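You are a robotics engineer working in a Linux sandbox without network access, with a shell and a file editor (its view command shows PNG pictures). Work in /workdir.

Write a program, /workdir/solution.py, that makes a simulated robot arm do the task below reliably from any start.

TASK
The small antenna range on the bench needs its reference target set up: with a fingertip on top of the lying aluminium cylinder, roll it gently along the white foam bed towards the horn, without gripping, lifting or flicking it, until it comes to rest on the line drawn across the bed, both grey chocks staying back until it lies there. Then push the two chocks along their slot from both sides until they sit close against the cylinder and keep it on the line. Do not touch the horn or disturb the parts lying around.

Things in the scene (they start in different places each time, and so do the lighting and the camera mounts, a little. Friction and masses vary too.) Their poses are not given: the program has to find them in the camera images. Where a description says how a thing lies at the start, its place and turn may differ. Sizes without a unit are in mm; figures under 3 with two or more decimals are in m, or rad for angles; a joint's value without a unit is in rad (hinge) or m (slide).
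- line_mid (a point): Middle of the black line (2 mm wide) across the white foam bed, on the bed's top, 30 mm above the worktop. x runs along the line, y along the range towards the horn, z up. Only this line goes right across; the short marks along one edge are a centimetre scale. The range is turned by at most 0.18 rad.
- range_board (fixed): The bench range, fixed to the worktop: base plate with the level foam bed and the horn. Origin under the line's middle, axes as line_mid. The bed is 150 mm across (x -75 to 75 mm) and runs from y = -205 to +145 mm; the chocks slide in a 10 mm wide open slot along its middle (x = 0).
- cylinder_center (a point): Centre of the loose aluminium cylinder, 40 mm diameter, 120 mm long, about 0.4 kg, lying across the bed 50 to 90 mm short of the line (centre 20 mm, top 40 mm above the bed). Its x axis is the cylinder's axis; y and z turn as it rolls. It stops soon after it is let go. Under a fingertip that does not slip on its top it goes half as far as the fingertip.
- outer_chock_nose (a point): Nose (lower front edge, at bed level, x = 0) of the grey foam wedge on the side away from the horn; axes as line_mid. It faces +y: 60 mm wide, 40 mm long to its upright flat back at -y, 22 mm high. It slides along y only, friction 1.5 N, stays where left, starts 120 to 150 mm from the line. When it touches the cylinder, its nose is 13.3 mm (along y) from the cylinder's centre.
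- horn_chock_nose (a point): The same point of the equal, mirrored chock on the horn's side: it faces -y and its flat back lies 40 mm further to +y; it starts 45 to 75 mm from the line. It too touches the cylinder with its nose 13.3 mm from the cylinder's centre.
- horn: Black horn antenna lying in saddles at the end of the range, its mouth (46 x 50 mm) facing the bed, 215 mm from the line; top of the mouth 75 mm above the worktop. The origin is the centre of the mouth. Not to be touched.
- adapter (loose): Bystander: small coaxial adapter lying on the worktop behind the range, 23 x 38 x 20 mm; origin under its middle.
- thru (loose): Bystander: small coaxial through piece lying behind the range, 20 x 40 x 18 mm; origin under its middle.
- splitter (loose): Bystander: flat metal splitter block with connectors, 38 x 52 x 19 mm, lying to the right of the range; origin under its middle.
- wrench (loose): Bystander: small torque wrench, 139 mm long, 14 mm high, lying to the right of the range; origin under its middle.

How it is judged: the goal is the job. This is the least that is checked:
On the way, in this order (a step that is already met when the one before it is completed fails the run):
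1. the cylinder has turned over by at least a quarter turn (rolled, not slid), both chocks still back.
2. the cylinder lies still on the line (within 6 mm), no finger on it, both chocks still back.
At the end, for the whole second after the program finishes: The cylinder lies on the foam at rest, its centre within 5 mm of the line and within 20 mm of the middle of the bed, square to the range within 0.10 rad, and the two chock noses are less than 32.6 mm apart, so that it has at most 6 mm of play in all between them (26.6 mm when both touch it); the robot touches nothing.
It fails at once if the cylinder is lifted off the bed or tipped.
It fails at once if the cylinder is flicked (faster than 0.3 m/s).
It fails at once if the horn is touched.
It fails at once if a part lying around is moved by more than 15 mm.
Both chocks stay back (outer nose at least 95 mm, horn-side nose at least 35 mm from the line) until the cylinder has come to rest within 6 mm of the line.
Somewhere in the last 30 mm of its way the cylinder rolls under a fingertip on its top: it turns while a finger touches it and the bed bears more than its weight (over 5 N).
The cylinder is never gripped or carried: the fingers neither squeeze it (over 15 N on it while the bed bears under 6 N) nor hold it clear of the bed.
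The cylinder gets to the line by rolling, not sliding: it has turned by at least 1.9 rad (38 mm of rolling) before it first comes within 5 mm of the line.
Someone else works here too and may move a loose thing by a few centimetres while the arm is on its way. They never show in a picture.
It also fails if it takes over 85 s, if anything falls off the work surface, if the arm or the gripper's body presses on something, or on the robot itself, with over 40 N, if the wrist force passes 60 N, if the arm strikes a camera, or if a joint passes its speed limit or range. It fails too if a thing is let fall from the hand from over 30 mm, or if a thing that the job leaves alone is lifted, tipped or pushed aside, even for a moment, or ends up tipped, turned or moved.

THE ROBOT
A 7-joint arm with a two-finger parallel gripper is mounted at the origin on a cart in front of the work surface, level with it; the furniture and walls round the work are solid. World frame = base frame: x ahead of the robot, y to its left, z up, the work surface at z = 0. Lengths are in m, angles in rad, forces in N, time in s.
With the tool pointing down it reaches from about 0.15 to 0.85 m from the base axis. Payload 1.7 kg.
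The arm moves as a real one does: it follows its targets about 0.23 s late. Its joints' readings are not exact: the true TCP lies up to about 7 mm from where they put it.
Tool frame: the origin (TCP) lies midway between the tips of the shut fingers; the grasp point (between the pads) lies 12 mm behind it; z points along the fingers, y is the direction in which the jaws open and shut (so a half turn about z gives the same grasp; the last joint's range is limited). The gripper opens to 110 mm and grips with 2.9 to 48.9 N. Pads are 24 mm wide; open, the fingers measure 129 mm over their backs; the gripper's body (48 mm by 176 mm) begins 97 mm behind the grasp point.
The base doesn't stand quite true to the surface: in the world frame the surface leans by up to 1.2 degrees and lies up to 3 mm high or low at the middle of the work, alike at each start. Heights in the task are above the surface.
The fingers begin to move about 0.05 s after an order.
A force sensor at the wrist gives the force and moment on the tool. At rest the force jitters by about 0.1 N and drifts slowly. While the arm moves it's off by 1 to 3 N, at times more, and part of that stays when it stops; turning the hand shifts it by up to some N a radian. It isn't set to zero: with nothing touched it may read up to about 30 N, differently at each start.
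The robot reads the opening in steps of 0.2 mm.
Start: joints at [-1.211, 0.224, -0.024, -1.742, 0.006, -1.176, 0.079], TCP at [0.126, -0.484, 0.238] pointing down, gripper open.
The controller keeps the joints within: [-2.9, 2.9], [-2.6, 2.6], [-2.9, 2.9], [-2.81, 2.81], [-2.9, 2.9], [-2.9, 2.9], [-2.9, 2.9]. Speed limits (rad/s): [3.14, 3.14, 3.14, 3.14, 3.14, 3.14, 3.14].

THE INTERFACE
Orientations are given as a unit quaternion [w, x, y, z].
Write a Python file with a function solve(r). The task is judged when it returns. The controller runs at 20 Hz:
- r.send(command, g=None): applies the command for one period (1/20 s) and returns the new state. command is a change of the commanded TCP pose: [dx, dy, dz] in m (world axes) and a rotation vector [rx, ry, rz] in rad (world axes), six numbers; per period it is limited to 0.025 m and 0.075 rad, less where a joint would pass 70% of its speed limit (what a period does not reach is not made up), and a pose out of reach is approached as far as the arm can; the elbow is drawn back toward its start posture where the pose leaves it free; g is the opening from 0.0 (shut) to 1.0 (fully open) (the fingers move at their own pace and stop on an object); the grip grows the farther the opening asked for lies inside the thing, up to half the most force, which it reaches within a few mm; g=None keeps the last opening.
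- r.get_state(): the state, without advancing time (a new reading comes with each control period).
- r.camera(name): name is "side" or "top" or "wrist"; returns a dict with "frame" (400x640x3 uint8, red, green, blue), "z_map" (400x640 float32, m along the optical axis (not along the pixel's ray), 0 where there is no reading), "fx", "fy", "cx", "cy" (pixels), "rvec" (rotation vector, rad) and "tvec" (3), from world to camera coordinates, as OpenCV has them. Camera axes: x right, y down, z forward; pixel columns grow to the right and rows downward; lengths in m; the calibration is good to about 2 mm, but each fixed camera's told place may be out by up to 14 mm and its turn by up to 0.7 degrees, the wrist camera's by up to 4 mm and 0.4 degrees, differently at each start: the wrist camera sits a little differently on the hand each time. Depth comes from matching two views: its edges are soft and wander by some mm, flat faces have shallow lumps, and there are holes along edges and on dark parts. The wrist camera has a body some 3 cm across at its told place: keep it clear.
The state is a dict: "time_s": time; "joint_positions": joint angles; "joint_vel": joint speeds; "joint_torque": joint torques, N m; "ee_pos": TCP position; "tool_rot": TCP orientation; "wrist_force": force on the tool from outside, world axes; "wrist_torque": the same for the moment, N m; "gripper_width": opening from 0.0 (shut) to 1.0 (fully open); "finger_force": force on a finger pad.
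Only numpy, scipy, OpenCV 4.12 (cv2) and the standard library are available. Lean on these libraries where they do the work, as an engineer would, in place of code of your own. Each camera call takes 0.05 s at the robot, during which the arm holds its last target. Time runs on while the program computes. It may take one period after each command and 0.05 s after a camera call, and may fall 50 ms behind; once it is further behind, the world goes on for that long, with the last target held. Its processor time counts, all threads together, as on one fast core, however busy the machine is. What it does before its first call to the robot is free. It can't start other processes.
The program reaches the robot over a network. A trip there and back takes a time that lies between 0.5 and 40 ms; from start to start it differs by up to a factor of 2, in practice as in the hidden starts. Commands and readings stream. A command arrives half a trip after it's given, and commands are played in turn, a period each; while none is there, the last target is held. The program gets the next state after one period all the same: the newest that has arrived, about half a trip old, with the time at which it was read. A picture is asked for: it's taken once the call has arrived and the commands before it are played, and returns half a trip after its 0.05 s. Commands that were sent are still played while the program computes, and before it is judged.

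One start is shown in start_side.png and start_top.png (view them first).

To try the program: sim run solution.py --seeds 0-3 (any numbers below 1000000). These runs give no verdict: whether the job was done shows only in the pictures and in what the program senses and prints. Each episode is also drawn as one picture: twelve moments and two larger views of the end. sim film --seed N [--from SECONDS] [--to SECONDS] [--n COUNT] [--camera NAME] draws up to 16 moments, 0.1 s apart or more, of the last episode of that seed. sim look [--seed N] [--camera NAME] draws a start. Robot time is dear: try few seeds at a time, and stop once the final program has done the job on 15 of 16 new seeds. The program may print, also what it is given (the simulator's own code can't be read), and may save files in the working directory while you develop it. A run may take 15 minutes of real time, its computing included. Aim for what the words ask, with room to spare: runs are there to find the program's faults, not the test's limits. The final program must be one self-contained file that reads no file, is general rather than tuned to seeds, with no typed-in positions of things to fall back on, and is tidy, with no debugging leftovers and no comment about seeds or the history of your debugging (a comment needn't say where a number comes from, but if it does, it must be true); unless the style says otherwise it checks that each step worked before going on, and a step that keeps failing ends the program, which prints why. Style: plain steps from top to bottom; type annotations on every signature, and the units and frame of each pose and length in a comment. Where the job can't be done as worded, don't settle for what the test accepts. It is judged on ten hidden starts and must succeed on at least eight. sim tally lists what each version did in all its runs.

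View /workdir/start_side.png

View /workdir/start_top.png

```bash
cd /workdir; ls -la; sim --help; sim run --help; sim look --help; sim film --help; python3 -c "import matplotlib"; nproc
```

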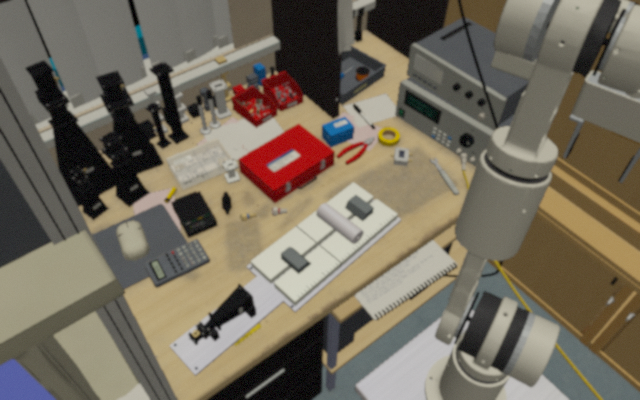

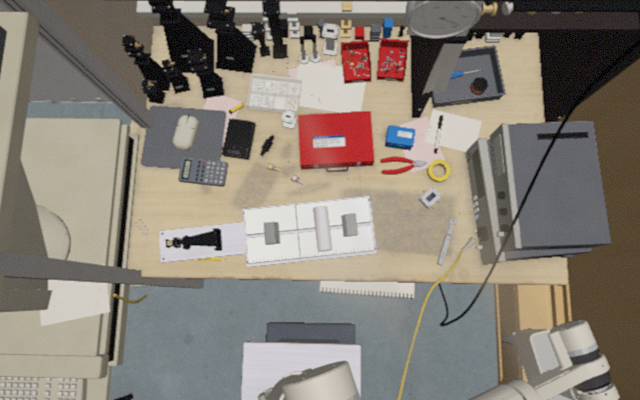

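```text
total 840
drwxr-xr-x  3 agent agent   4096 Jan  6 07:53 .
drwxr-xr-x 23 root  root    4096 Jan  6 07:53 ..
drwxr-xr-x  2 agent agent   4096 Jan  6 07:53 pics
-rw-r--r--  1 agent agent 414888 Jan  1  1970 start_side.png
-rw-r--r--  1 agent agent 427394 Jan  1  1970 start_top.png
usage: sim [-h] {run,look,film,tally} ...

positional arguments:
  {run,look,film,tally}

options:
  -h, --help            show this help message and exit
usage: sim run [-h] [--seeds SEEDS] [--film] program

positional arguments:
  program

options:
  -h, --help     show this help message and exit
  --seeds SEEDS
  --film
usage: sim look [-h] [--seed SEED] [--camera CAMERA]

options:
  -h, --help       show this help message and exit
  --seed SEED
  --camera CAMERA
usage: sim film [-h] [--seed SEED] [--from START] [--to STOP] [--n N]
                [--camera CAMERA]

options:
  -h, --help       show this help message and exit
  --seed SEED
  --from START
  --to STOP
  --n N
  --camera CAMERA
4
Traceback (most recent call last):
  File "<string>", line 1, in <module>
    import matplotlib
ModuleNotFoundError: No module named 'matplotlib'
```

```bash
cd /workdir; mkdir -p d; cat > cap.py <<'E'
import numpy as np, pickle, time
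def solve(r):
    s=r.get_state(); print(s)
    d={n:r.camera(n) for n in ("side","top","wrist")}
    for n in d: print(n,{k:v for k,v in d[n].items() if k not in("frame","z_map")})
    pickle.dump((s,d),open("d/cap_%d.pkl"%(time.time()*10%1e7),"wb"))
E
sim run cap.py --seeds 0-2; ls d pics; sim look --seed 0 --camera wrist
```

```text
seed 0: ran (1.47 s)
  peaks (forces smoothed over 0.04 s; joint_speed as a share of its limit): {'wrist_N': 0.02, 'joint_speed': 0.0}
  printed:
    {'time_s': 0.0, 'joint_positions': array([-1.21131148,  0.2235996 , -0.02381472, -1.74297873,  0.00580657,
           -1.17581776,  0.07923644]), 'joint_vel': array([-0.00068202, -0.00043134, -0.00039948, -0.00088641,  0.00060597,
            0.00196528, -0.00021519]), 'joint_torque': array([-2.01550824e-01, -2.08500135e+01, -7.70651409e-01,  1.04795936e+01,
           -4.79772664e-01,  4.10009034e-02,  2.04295104e-02]), 'ee_pos': array([ 0.12595922, -0.48353342,  0.23823571]), 'tool_rot': array([-2.33862648e-04,  7.91214309e-01, -6.11538863e-01, -2.86964962e-04]), 'wrist_force': array([ 2.83225628,  5.44075179, -9.11307748]), 'wrist_torque': array([ 0.18385381, -0.0085784 ,  0.05091577]), 'finger_force': 0.0, 'gripper_width': 1.0004078303425774}
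    side {'fx': 548.0893861311986, 'fy': 548.0893861311986, 'cx': 323.0628894811196, 'cy': 200.97655757459927, 'rvec': array([ 1.13028158, -2.45423029,  0.86405488]), 'tvec': array([0.28422321, 0.36812431, 1.08026312])}
    top {'fx': 482.37189689143787, 'fy': 482.37189689143787, 'cx': 317.0385332064771, 'cy': 203.55025009943677, 'rvec': array([ 2.09794219, -2.12292239,  0.19698141]), 'tvec': array([-0.03500306,  0.54905435,  1.2704479 ])}
    wrist {'fx': 330.5382879389617, 'fy': 330.5382879389617, 'cx': 315.80811217608095, 'cy': 200.95693175823567, 'rvec': array([-0.39198258,  3.0657288 ,  0.35857636]), 'tvec': array([0.00192781, 0.45603947, 0.53646672])}
seed 1: ran (1.47 s)
  peaks (forces smoothed over 0.04 s; joint_speed as a share of its limit): {'wrist_N': 0.02, 'joint_speed': 0.0}
  printed:
    {'time_s': 0.0, 'joint_positions': array([-1.21128804,  0.22362107, -0.02384741, -1.74300205,  0.00581319,
           -1.17575578,  0.07919012]), 'joint_vel': array([-5.93576302e-04, -2.06713733e-04,  7.54484329e-04, -3.63163436e-04,
            6.81893119e-04,  1.50617069e-03, -4.19051491e-05]), 'joint_torque': array([-1.98570015e-01, -2.08278335e+01, -7.59988652e-01,  1.05059965e+01,
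           -4.60014960e-01,  4.95195952e-02,  2.00822305e-02]), 'ee_pos': array([ 0.12595879, -0.48353969,  0.23821651]), 'tool_rot': array([-2.28392241e-04,  7.91225077e-01, -6.11524936e-01, -2.80160734e-04]), 'wrist_force': array([ 0.80943209, -5.18885574, -2.349985  ]), 'wrist_torque': array([ 0.01388082, -0.01019829,  0.01772986]), 'finger_force': 0.0, 'gripper_width': 1.0004078303425774}
    side {'fx': 548.0893861311986, 'fy': 548.0893861311986, 'cx': 323.0628894811196, 'cy': 200.97655757459927, 'rvec': array([ 1.11506046, -2.48502981,  0.86089805]), 'tvec': array([0.28095616, 0.37325009, 1.10299612])}
    top {'fx': 482.37189689143787, 'fy': 482.37189689143787, 'cx': 317.0385332064771, 'cy': 203.55025009943677, 'rvec': array([ 2.10117579, -2.14405249,  0.17090829]), 'tvec': array([-0.03751391,  0.50726491,  1.27423616])}
    wrist {'fx': 330.5382879389617, 'fy': 330.5382879389617, 'cx': 315.80811217608095, 'cy': 200.95693175823567, 'rvec': array([-0.39198251,  3.06572865,  0.35857642]), 'tvec': array([0.00192758, 0.4560404 , 0.53646319])}
seed 2: ran (1.47 s)
  peaks (forces smoothed over 0.04 s; joint_speed as a share of its limit): {'wrist_N': 0.02, 'joint_speed': 0.0}
  printed:
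    {'time_s': 0.0, 'joint_positions': array([-1.2112565 ,  0.22362188, -0.02383233, -1.74298091,  0.00578769,
           -1.17573698,  0.07920574]), 'joint_vel': array([ 2.99862267e-04,  3.46115375e-05,  4.63910364e-04, -1.32736320e-03,
            6.07227130e-04,  1.19755157e-03, -2.28871844e-04]), 'joint_torque': array([-2.01950960e-01, -2.08481922e+01, -7.93138485e-01,  1.04793517e+01,
           -4.73696204e-01,  4.25062316e-02, -3.56171681e-03]), 'ee_pos': array([ 0.12597991, -0.48355334,  0.238225  ]), 'tool_rot': array([-2.09263265e-04,  7.91237483e-01, -6.11508896e-01, -2.69334300e-04]), 'wrist_force': array([-0.21178591, -1.97560938, -7.82113657]), 'wrist_torque': array([ 0.03555191, -0.11757169,  0.02797155]), 'finger_force': 0.0, 'gripper_width': 1.0004078303425774}
    side {'fx': 548.0893861311986, 'fy': 548.0893861311986, 'cx': 323.0628894811196, 'cy': 200.97655757459927, 'rvec': array([ 1.14302354, -2.43682933,  0.84258718]), 'tvec': array([0.32648895, 0.39069805, 1.07989742])}
    top {'fx': 482.37189689143787, 'fy': 482.37189689143787, 'cx': 317.0385332064771, 'cy': 203.55025009943677, 'rvec': array([ 2.07233741, -2.14120886,  0.18589958]), 'tvec': array([-0.03369298,  0.5375867 ,  1.30102977])}
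    wrist {'fx': 330.5382879389617, 'fy': 330.5382879389617, 'cx': 315.80811217608095, 'cy': 200.95693175823567, 'rvec': array([-0.39198258,  3.0657288 ,  0.35857636]), 'tvec': array([0.00192578, 0.45604533, 0.53646105])}
3 run
d:
cap_2220445.pkl
cap_2220446.pkl

pics:
picture: /workdir/pics/look_1.png
```

```bash
cd /workdir; cat > v.py <<'E'
import pickle,glob,numpy as np,cv2
from scipy.spatial.transform import Rotation as R
def cloud(c):
    v,u=np.mgrid[:400,:640]; z=c['z_map']
    p=np.dstack([(u-c['cx'])/c['fx']*z,(v-c['cy'])/c['fy']*z,z])
    return (p-c['tvec'])@R.from_rotvec(c['rvec']).as_matrix()
if __name__=="__main__":
  rows=[]
  for f in sorted(glob.glob('d/cap*')):
    s,d=pickle.load(open(f,'rb'))
    for n,c in d.items():
        Rm=R.from_rotvec(c['rvec']).as_matrix(); pos=-Rm.T@c['tvec']; print(n,pos)
    T=R.from_quat(s['tool_rot'],scalar_first=True).as_matrix()
    print(T, T.T@(pos-s['ee_pos']), T.T@Rm.T)
    c=d['top'];P=cloud(c)
    h=cv2.applyColorMap(np.clip((P[...,2]+.02)/.1*255,0,255).astype('u1'),cv2.COLORMAP_JET);h[c['z_map']==0]=0
    rows.append(np.hstack([cv2.resize(a[160:300,140:420],None,fx=3,fy=3) for a in (c['frame'][...,::-1],h)]))
    print(P[232,310],P[250,250],P[205,370])
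  cv2.imwrite('pics/a.png',np.vstack(rows))
E
python3 v.py
```

View /workdir/pics/a.png

View /workdir/pics/look_1.png

```text
side [-0.13938113  0.45724023  1.07460272]
top [ 0.28592248 -0.05762764  1.35338507]
wrist [ 0.14499445 -0.54873859  0.41669513]
[[ 2.52040275e-01 -9.67716731e-01 -1.68069373e-04]
 [-9.67716463e-01 -2.52040330e-01  7.21051400e-04]
 [-7.40133764e-04 -1.90904936e-05 -9.99999726e-01]] [ 0.06776567 -0.00198979 -0.17850958] [[-3.68114439e-04 -9.73158555e-01 -2.30135376e-01]
 [ 9.99999677e-01 -5.22791889e-04  6.11140632e-04]
 [-7.15049643e-04 -2.30135077e-01  9.73158433e-01]]
[ 0.47131668 -0.02132048  0.04572466] [0.42732843 0.14701336 0.01429338] [ 0.55188168 -0.19128266  0.00777918]
side [-0.11432712  0.46096857  1.09537926]
top [ 0.26903294 -0.07704651  1.3800356 ]
wrist [ 0.14499358 -0.54874335  0.41668826]
[[ 2.52113596e-01 -9.67697631e-01 -1.70282091e-04]
 [-9.67697406e-01 -2.52113653e-01  6.60554518e-04]
 [-6.82147482e-04 -1.75323725e-06 -9.99999767e-01]] [ 0.06775606 -0.00196451 -0.17850951] [[-4.43831044e-04 -9.73145167e-01 -2.30191850e-01]
 [ 9.99999658e-01 -5.92512727e-04  5.76779778e-04]
 [-6.97682054e-04 -2.30191515e-01  9.73145097e-01]]
[ 0.45959882 -0.02847382  0.0302819 ] [0.41735238 0.14616018 0.00201875] [ 0.53351406 -0.20238605  0.01857533]
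```

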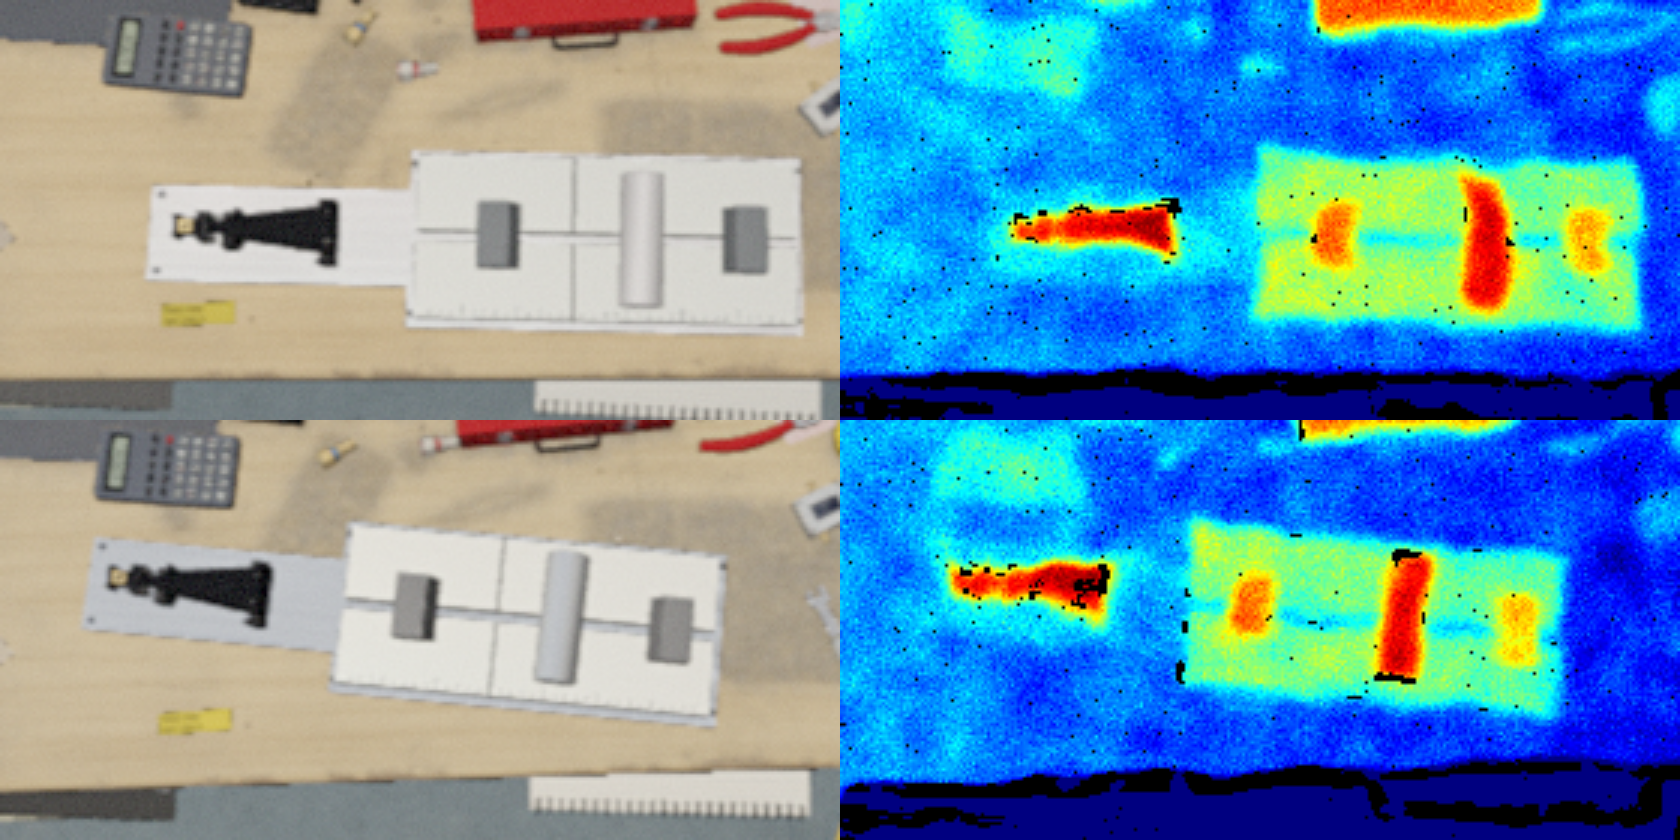

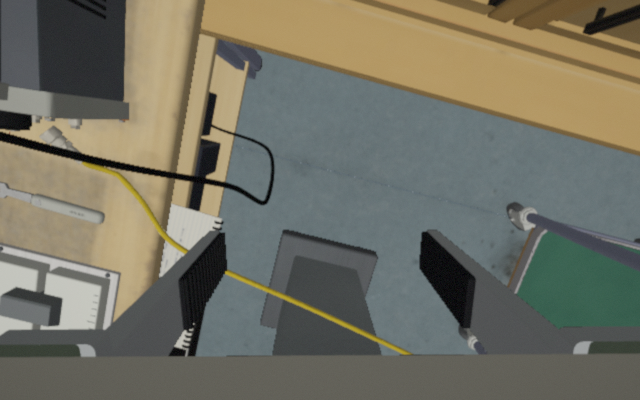

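```bash
cd /workdir; rm d/*; cat > ex1.py <<'E'
import numpy as np, pickle, time, cv2
from scipy.spatial.transform import Rotation as R
def cloud(c):
    v,u=np.mgrid[:400,:640]; z=c['z_map']
    p=np.dstack([(u-c['cx'])/c['fx']*z,(v-c['cy'])/c['fy']*z,z])
    return (p-c['tvec'])@R.from_rotvec(c['rvec']).as_matrix()
def solve(r):
    s=r.get_state(); top=r.camera("top"); side=r.camera("side"); P=cloud(top)
    f=top['frame'].astype(float)
    m=(P[...,2]>.017)&(P[...,2]<.09)&(top['z_map']>0)&(f.min(2)>.8*f.max(2))&(f.min(2)>130)
    m=cv2.morphologyEx(m.astype('u1'),cv2.MORPH_CLOSE,np.ones((7,7)))
    m=cv2.morphologyEx(m,cv2.MORPH_OPEN,np.ones((7,7)))
    n,l=cv2.connectedComponents(m); best=None
    for i in range(1,n):
        rc=cv2.minAreaRect(P[(l==i)&(top['z_map']>0)][:,:2].astype('f4')); e=abs(min(rc[1])-.15)+abs(max(rc[1])-.35)
        if best is None or e<best[0]: best=(e,rc)
    print(best); c=np.array(best[1][0]); a=np.radians((best[1][2]+45)%90-45)
    st=dict(p=s['ee_pos'].copy(),R=R.from_quat(s['tool_rot'],scalar_first=True)); log=[]; pics=[]
    def go(p,yaw,T,settle=12):
        Rt=R.from_euler('z',yaw)*R.from_euler('x',np.pi); dp=p-st['p']; dr=(Rt*st['R'].inv()).as_rotvec()
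        t=np.linspace(0,1,int(T*20)+1); w=np.diff(3*t**2-2*t**3)
        for k in list(w)+[0]*settle:
            s=r.send(np.r_[dp*k,dr*k],0.0); st['p']=st['p']+dp*k; log.append(np.r_[s['time_s'],st['p'],s['ee_pos'],s['wrist_force']])
        st['R']=Rt
        print(s['time_s'],p.round(4),(s['ee_pos']-p).round(4),(R.from_quat(s['tool_rot'],scalar_first=True)*Rt.inv()).as_rotvec().round(4),s['joint_positions'].round(2),s['wrist_force'].round(2))
        pics.append((s,r.camera('wrist')))
    ey=np.array([-np.sin(a),np.cos(a)])
    go(np.r_[c,.22],a,3)
    go(np.r_[c,.12],a,1)
    go(np.r_[c,.12],a+np.pi/2,2)
    go(np.r_[c,.20],a+np.pi/2,1)
    go(np.r_[c,.20],a-np.pi/2,3.5)
    go(np.r_[c+.05*ey,.12],a-np.pi/2,1)
    pickle.dump((top,side,pics,np.array(log)),open("d/ex1.pkl","wb"))
E
sim run ex1.py --seeds 0; cat > v1.py <<'E'
from v import *
top,side,pics,log=pickle.load(open('d/ex1.pkl','rb'))
cv2.imwrite('pics/a.png',np.vstack([np.hstack([pics[2*i+j][1]['frame'][...,::-1] for j in range(2)]) for i in range(3)]))
def hm(c):
    P=cloud(c);h=cv2.applyColorMap(np.clip((P[...,2]+.01)/.2*255,0,255).astype('u1'),cv2.COLORMAP_JET);h[c['z_map']==0]=0;return h
cv2.imwrite('pics/b.png',np.vstack([np.hstack([hm(pics[2*i+j][1]) for j in range(2)]) for i in range(3)]))
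np.set_printoptions(precision=4,suppress=True,linewidth=200)
print(log[56:106:2])
E
python3 v1.py
```

View /workdir/pics/a.png

View /workdir/pics/b.png

```text
seed 0: ran (16.87 s)
  peaks (forces smoothed over 0.04 s; joint_speed as a share of its limit): {'wrist_N': 0.48, 'joint_speed': 0.7}
  printed:
    (0.04904244840145114, ((0.4523914158344269, -0.09565562009811401), (0.38426873087882996, 0.16477371752262115), 87.51854705810547))
    3.7083 [ 0.4524 -0.0957  0.22  ] [-0.0001 -0.0007  0.0003] [-0.0007 -0.0007 -0.0002] [-0.33  0.13  0.24 -1.9  -0.03 -1.11 -0.04] [-2.19  3.07 -9.31]
    5.3667 [ 0.4524 -0.0957  0.12  ] [-0.0008 -0.0003  0.    ] [-0.0002  0.0005  0.0002] [-0.21  0.27  0.1  -2.01 -0.04 -0.87 -0.04] [-1.95  3.19 -9.08]
    8.025 [ 0.4524 -0.0957  0.12  ] [ 0.0002 -0.0003  0.0003] [ 0.0006 -0.0007 -0.0004] [-0.26  0.26  0.16 -2.02 -0.05 -0.87 -1.59] [ 0.03 -2.85 -9.25]
    9.6917 [ 0.4524 -0.0957  0.2   ] [ 0.     -0.0003  0.0005] [ 0.0006 -0.0007  0.    ] [-0.18  0.17  0.07 -1.9  -0.01 -1.07 -1.63] [ 0.06 -2.83 -9.27]
    13.85 [ 0.4524 -0.0957  0.2   ] [ 0.0069  0.0078 -0.0041] [-0.0055  0.0276 -0.5536] [-1.18  1.41  2.41 -2.1  -0.88 -2.17 -2.9 ] [ 5.77  3.42 -9.28]
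    15.5083 [ 0.4546 -0.0457  0.12  ] [ 0.0071  0.0079 -0.004 ] [-0.0044  0.0274 -0.5533] [-1.1   1.5   2.3  -2.22 -0.99 -2.08 -2.81] [ 5.71  3.19 -9.2 ]
seed 0 drawn, picture: /workdir/pics/film_4_0.png
1 run
[[ 2.9583  0.45   -0.0985  0.2201  0.4368 -0.1146  0.2213 -1.9791  3.4963 -8.7292]
 [ 3.0583  0.4521 -0.096   0.22    0.4434 -0.1064  0.2208 -1.4958  3.6018 -8.5487]
 [ 3.1583  0.4524 -0.0957  0.22    0.4479 -0.101   0.2205 -2.0649  3.3147 -9.6217]
 [ 3.2583  0.4524 -0.0957  0.22    0.4504 -0.0983  0.2203 -1.6355  3.3869 -9.0242]
 [ 3.3583  0.4524 -0.0957  0.22    0.4515 -0.0971  0.2202 -2.0702  2.9866 -9.288 ]
 [ 3.4583  0.4524 -0.0957  0.22    0.4519 -0.0969  0.2203 -2.1388  3.2358 -9.0404]
 [ 3.5583  0.4524 -0.0957  0.22    0.4522 -0.0967  0.2203 -2.1324  3.0214 -9.1463]
 [ 3.6583  0.4524 -0.0957  0.22    0.4523 -0.0964  0.2203 -2.1757  3.0682 -9.2959]
 [ 3.8167  0.4524 -0.0957  0.2193  0.4524 -0.0962  0.2203 -2.0024  3.2605 -9.1811]
 [ 3.9167  0.4524 -0.0957  0.2139  0.4523 -0.0961  0.2201 -2.0229  3.1838 -9.333 ]
 [ 4.0167  0.4524 -0.0957  0.2044  0.4528 -0.0961  0.2189 -2.3157  3.5616 -8.5941]
 [ 4.1167  0.4524 -0.0957  0.1918  0.4536 -0.0962  0.2145 -1.632   2.659  -8.6049]
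 [ 4.2167  0.4524 -0.0957  0.1775  0.4532 -0.0958  0.2057 -1.7401  2.5972 -8.319 ]
 [ 4.3167  0.4524 -0.0957  0.1625  0.4529 -0.0957  0.1941 -1.8766  3.2288 -8.9279]
 [ 4.4167  0.4524 -0.0957  0.1482  0.4527 -0.0958  0.1808 -2.7458  3.5097 -8.897 ]
 [ 4.5167  0.4524 -0.0957  0.1356  0.4527 -0.0957  0.1667 -1.8309  3.2554 -9.5688]
 [ 4.6167  0.4524 -0.0957  0.1261  0.4525 -0.0957  0.1529 -1.9597  2.8658 -9.244 ]
 [ 4.7167  0.4524 -0.0957  0.1207  0.4523 -0.0957  0.1404 -2.1875  2.8398 -9.1965]
 [ 4.8167  0.4524 -0.0957  0.12    0.4522 -0.0958  0.1308 -1.926   3.0684 -9.7246]
 [ 4.9167  0.4524 -0.0957  0.12    0.4522 -0.0959  0.1249 -1.7687  3.2904 -9.2526]
 [ 5.0167  0.4524 -0.0957  0.12    0.4524 -0.0962  0.1224 -1.9254  2.9902 -9.3333]
 [ 5.1167  0.4524 -0.0957  0.12    0.4526 -0.0962  0.1214 -2.175   3.1846 -9.1526]
 [ 5.2167  0.4524 -0.0957  0.12    0.4523 -0.0961  0.1208 -1.8747  2.9132 -8.9494]
 [ 5.3167  0.4524 -0.0957  0.12    0.4518 -0.096   0.1202 -1.9742  3.0687 -9.2834]
 [ 5.475   0.4524 -0.0957  0.12    0.4518 -0.096   0.1201 -2.0623  3.1589 -9.0174]]
```

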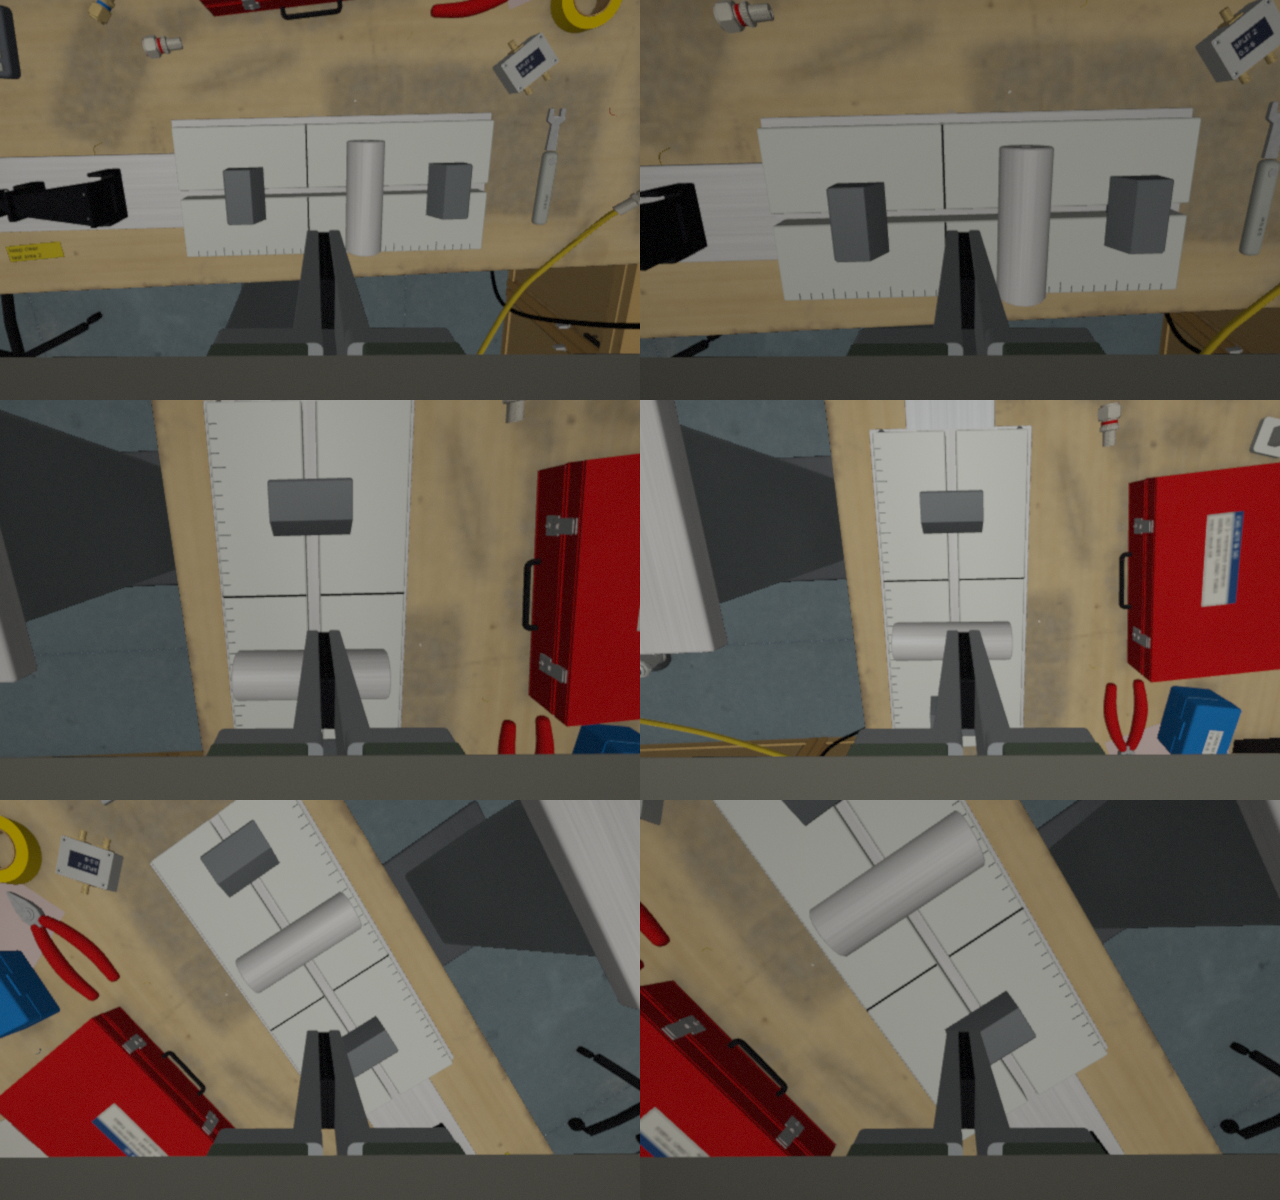

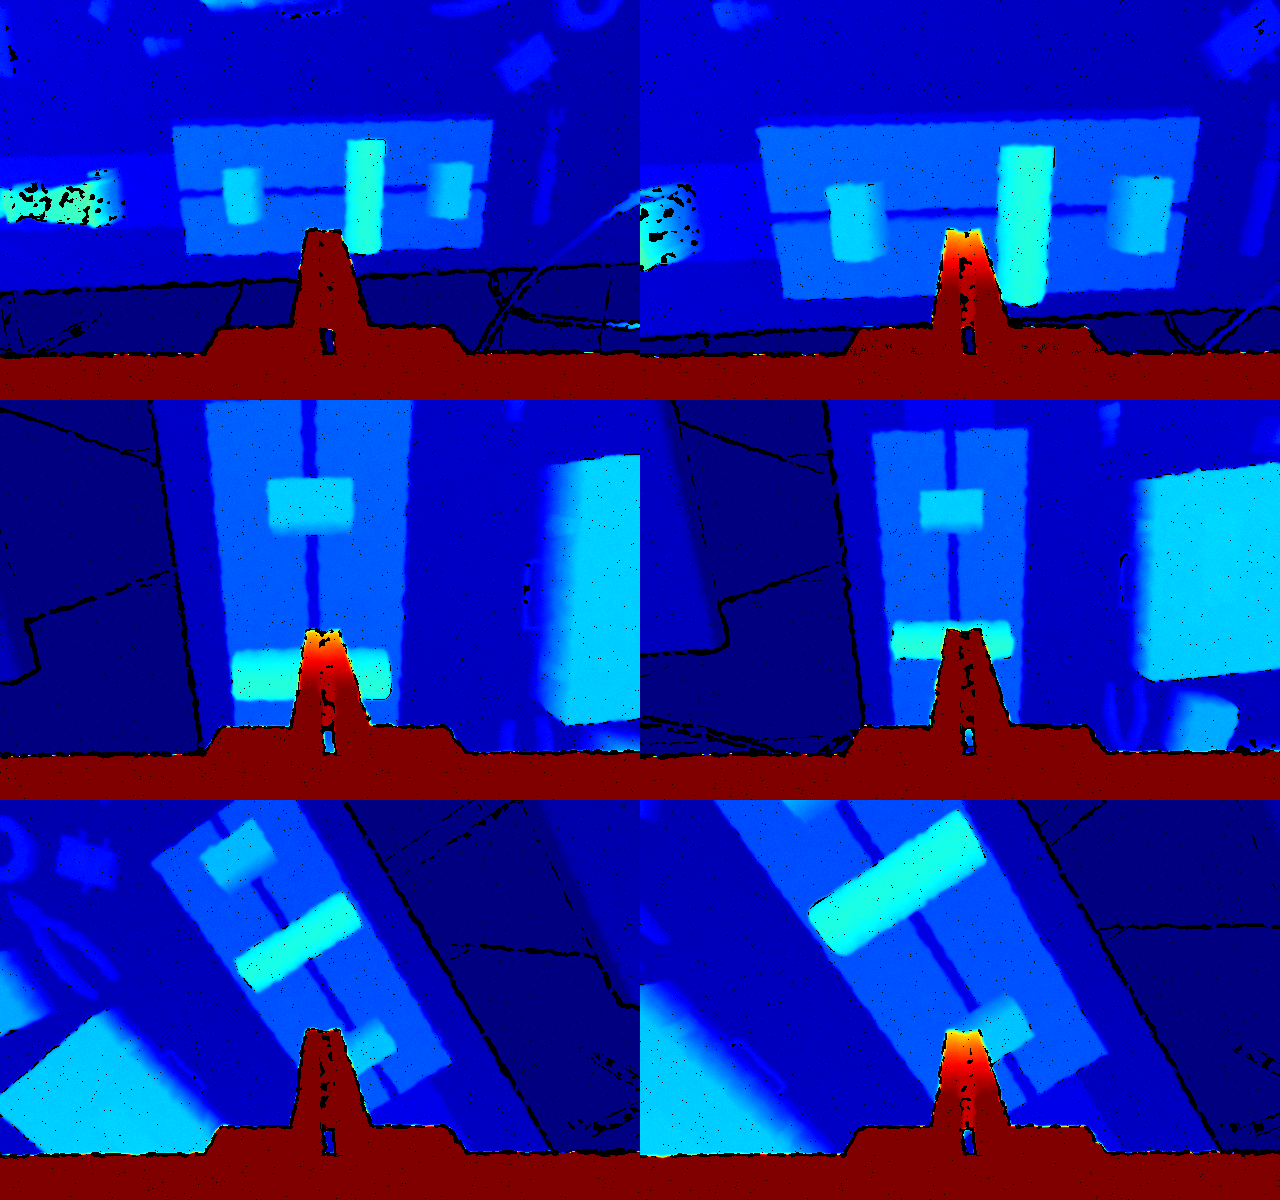

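```bash
cd /workdir; cat > v2.py <<'E'
from v import *
np.set_printoptions(precision=2,suppress=True,linewidth=200)
top,side,pics,log=pickle.load(open('d/ex1.pkl','rb'))
s,c=pics[1]
cv2.imwrite('pics/a.png',np.vstack([cv2.resize(cv2.convertScaleAbs(c['frame'][210:300,260:400,::-1],alpha=1.7),None,fx=8,fy=8,interpolation=cv2.INTER_CUBIC),cv2.resize(c['frame'][110:250,160:440,::-1],None,fx=4,fy=4,interpolation=cv2.INTER_CUBIC)]))
for s,c in pics[:4]:
    T=R.from_quat(s['tool_rot'],scalar_first=True).as_matrix()
    Q=(cloud(c)-s['ee_pos'])@T*1000
    for v in (228,231,234,238,245,260,280,300):
        ok=(Q[v,:,2]<15)&(c['z_map'][v]>0); q=Q[v,ok]
        if len(q): print(v,np.flatnonzero(ok)[[0,-1]],q[[0,-1],1],np.median(q,0))
s,c=pics[1];P=cloud(c)
m=(abs(P[...,2]-.033)<.008)&(c['z_map']>0)&(abs(P[...,0]-.45)<.06)&(abs(P[...,1]+.09)<.16);p=P[m]
for i in range(4):
    A=np.c_[p[:,:2]-[.45,-.09],np.ones(len(p))];k=np.linalg.lstsq(A,p[:,2],rcond=None)[0];e=p[:,2]-A@k;print(k*1000,e.std()*1000,len(p));p=p[abs(e)<2.5*e.std()]
print(c['frame'][170,350:420].mean(1));print(c['frame'][200,180:255].mean(1));print((P[170,350:420,2]*1000))
E
python3 v2.py
```

View /workdir/pics/a.png

```text
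231 [315 315] [-2.4 -2.4] [ 3.14 -2.4  14.63]
234 [308 338] [-6.36 11.01] [ 7.61  2.21 -3.95]
238 [307 340] [-6.81 12.8 ] [  8.79   2.15 -13.81]
245 [306 341] [-6.99 10.79] [  9.78   3.06 -26.64]
260 [303 348] [-9.02 15.32] [  9.25   2.53 -43.51]
280 [302 354] [-7.39 14.3 ] [  9.41   2.81 -62.79]
300 [298 357] [-8.26 13.08] [  9.41   2.48 -77.4 ]
231 [307 338] [-7.14 11.56] [ 6.62 -3.2   4.13]
234 [307 339] [-6.95 11.91] [ 8.78  0.69 -7.43]
238 [307 340] [-6.63 12.25] [  9.32   2.18 -15.38]
245 [305 343] [-7.95 13.46] [  9.41   1.93 -25.74]
260 [303 347] [-8.42 12.21] [  9.74   3.82 -44.73]
280 [301 354] [-8.47 14.82] [  9.33   2.61 -62.66]
300 [298 359] [-8.1  16.18] [  9.53   4.49 -77.64]
231 [308 337] [-6.57 10.89] [ 6.08 -4.12  5.8 ]
234 [307 338] [-6.84 10.65] [ 8.93  3.07 -7.85]
238 [307 340] [-6.62 12.42] [  9.43   1.35 -15.66]
245 [304 342] [-8.66 11.83] [  9.5    3.04 -25.96]
260 [302 348] [-9.43 14.95] [  9.77   2.07 -44.76]
280 [300 354] [-9.05 13.9 ] [  9.47   2.43 -62.91]
300 [295 358] [-14.24  15.59] [  9.47   3.45 -77.52]
231 [332 338] [ 7.99 11.2 ] [5.59 9.38 7.23]
234 [307 339] [-7.29 10.95] [ 9.01 -0.09 -8.06]
238 [306 340] [-7.72 11.2 ] [  9.27   0.04 -15.2 ]
245 [306 342] [-6.92 11.69] [  9.83   2.16 -26.84]
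260 [304 348] [-7.61 16.31] [  9.42   2.76 -43.95]
280 [300 354] [-9.47 13.74] [  9.49   1.65 -62.95]
300 [298 358] [-8.4  12.78] [  9.36   2.85 -77.33]
[ 4.75 10.81 33.32] 1.7413724012162002 34900
[ 5.99 13.3  33.23] 0.9550281174638517 33212
[ 6.33 13.89 33.2 ] 0.7488527681480746 32178
[ 6.36 13.98 33.19] 0.7005435075162147 31617
[135.   134.   134.33 135.   135.33 135.33 135.67 133.67 111.33  89.    85.    91.    98.33 100.33 103.67 111.   110.   112.67 113.33 116.33 116.33 116.67 117.   120.67 122.33 125.   126.   128.33
 129.67 131.   129.   128.33 128.   133.33 136.33 137.33 135.67 136.33 137.   137.67 136.67 135.33 135.33 135.   135.67 132.33 130.33 127.33 126.   124.33 123.67 123.33 121.   119.   116.   115.67
 114.33 111.33 108.67 103.   100.    92.33  98.33 123.33 133.33 134.67 135.   134.67 134.33 134.33]
[135.67 136.33 136.33 137.   137.   136.   132.   104.33  75.33  74.33  76.33  77.67  79.    80.    78.67  76.67  77.33  76.33  78.67  78.33  76.67  75.33  77.    78.    80.    77.67  78.    79.67
  79.33  77.    76.33  80.33  78.33  77.67  79.    77.    77.33  79.67  78.    78.33  78.33  79.    79.67  77.67  65.67  53.33  46.33  47.33  45.    43.67  43.67  45.33  45.    45.33  42.33  44.33
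  46.67  44.33  41.67  45.    43.    42.33  44.67  44.67  50.33  83.67 122.67 134.67 134.67 136.33 135.33 135.33 136.   136.   136.  ]
[ 34.42  33.33  34.11  34.47  32.36  34.16  39.92  46.44  50.16  55.34  56.04 298.5   60.92  61.6   62.    62.5   62.32  63.66  65.26  65.18  65.82  67.44  67.5   68.7   68.91  69.96  68.68  70.58
  70.78  71.25  71.37  71.05  70.58  71.92  70.94  72.65  72.96  73.65  72.04  71.28  71.98  71.14  72.31  72.44  72.63  72.48  72.54  71.81  72.41  70.63  71.2  298.5   69.9   69.23  68.4   68.64
  68.86  66.05  65.26  65.73  62.2   59.68  54.15  46.99  41.66  35.92  33.8   33.47  30.83  32.24]
```

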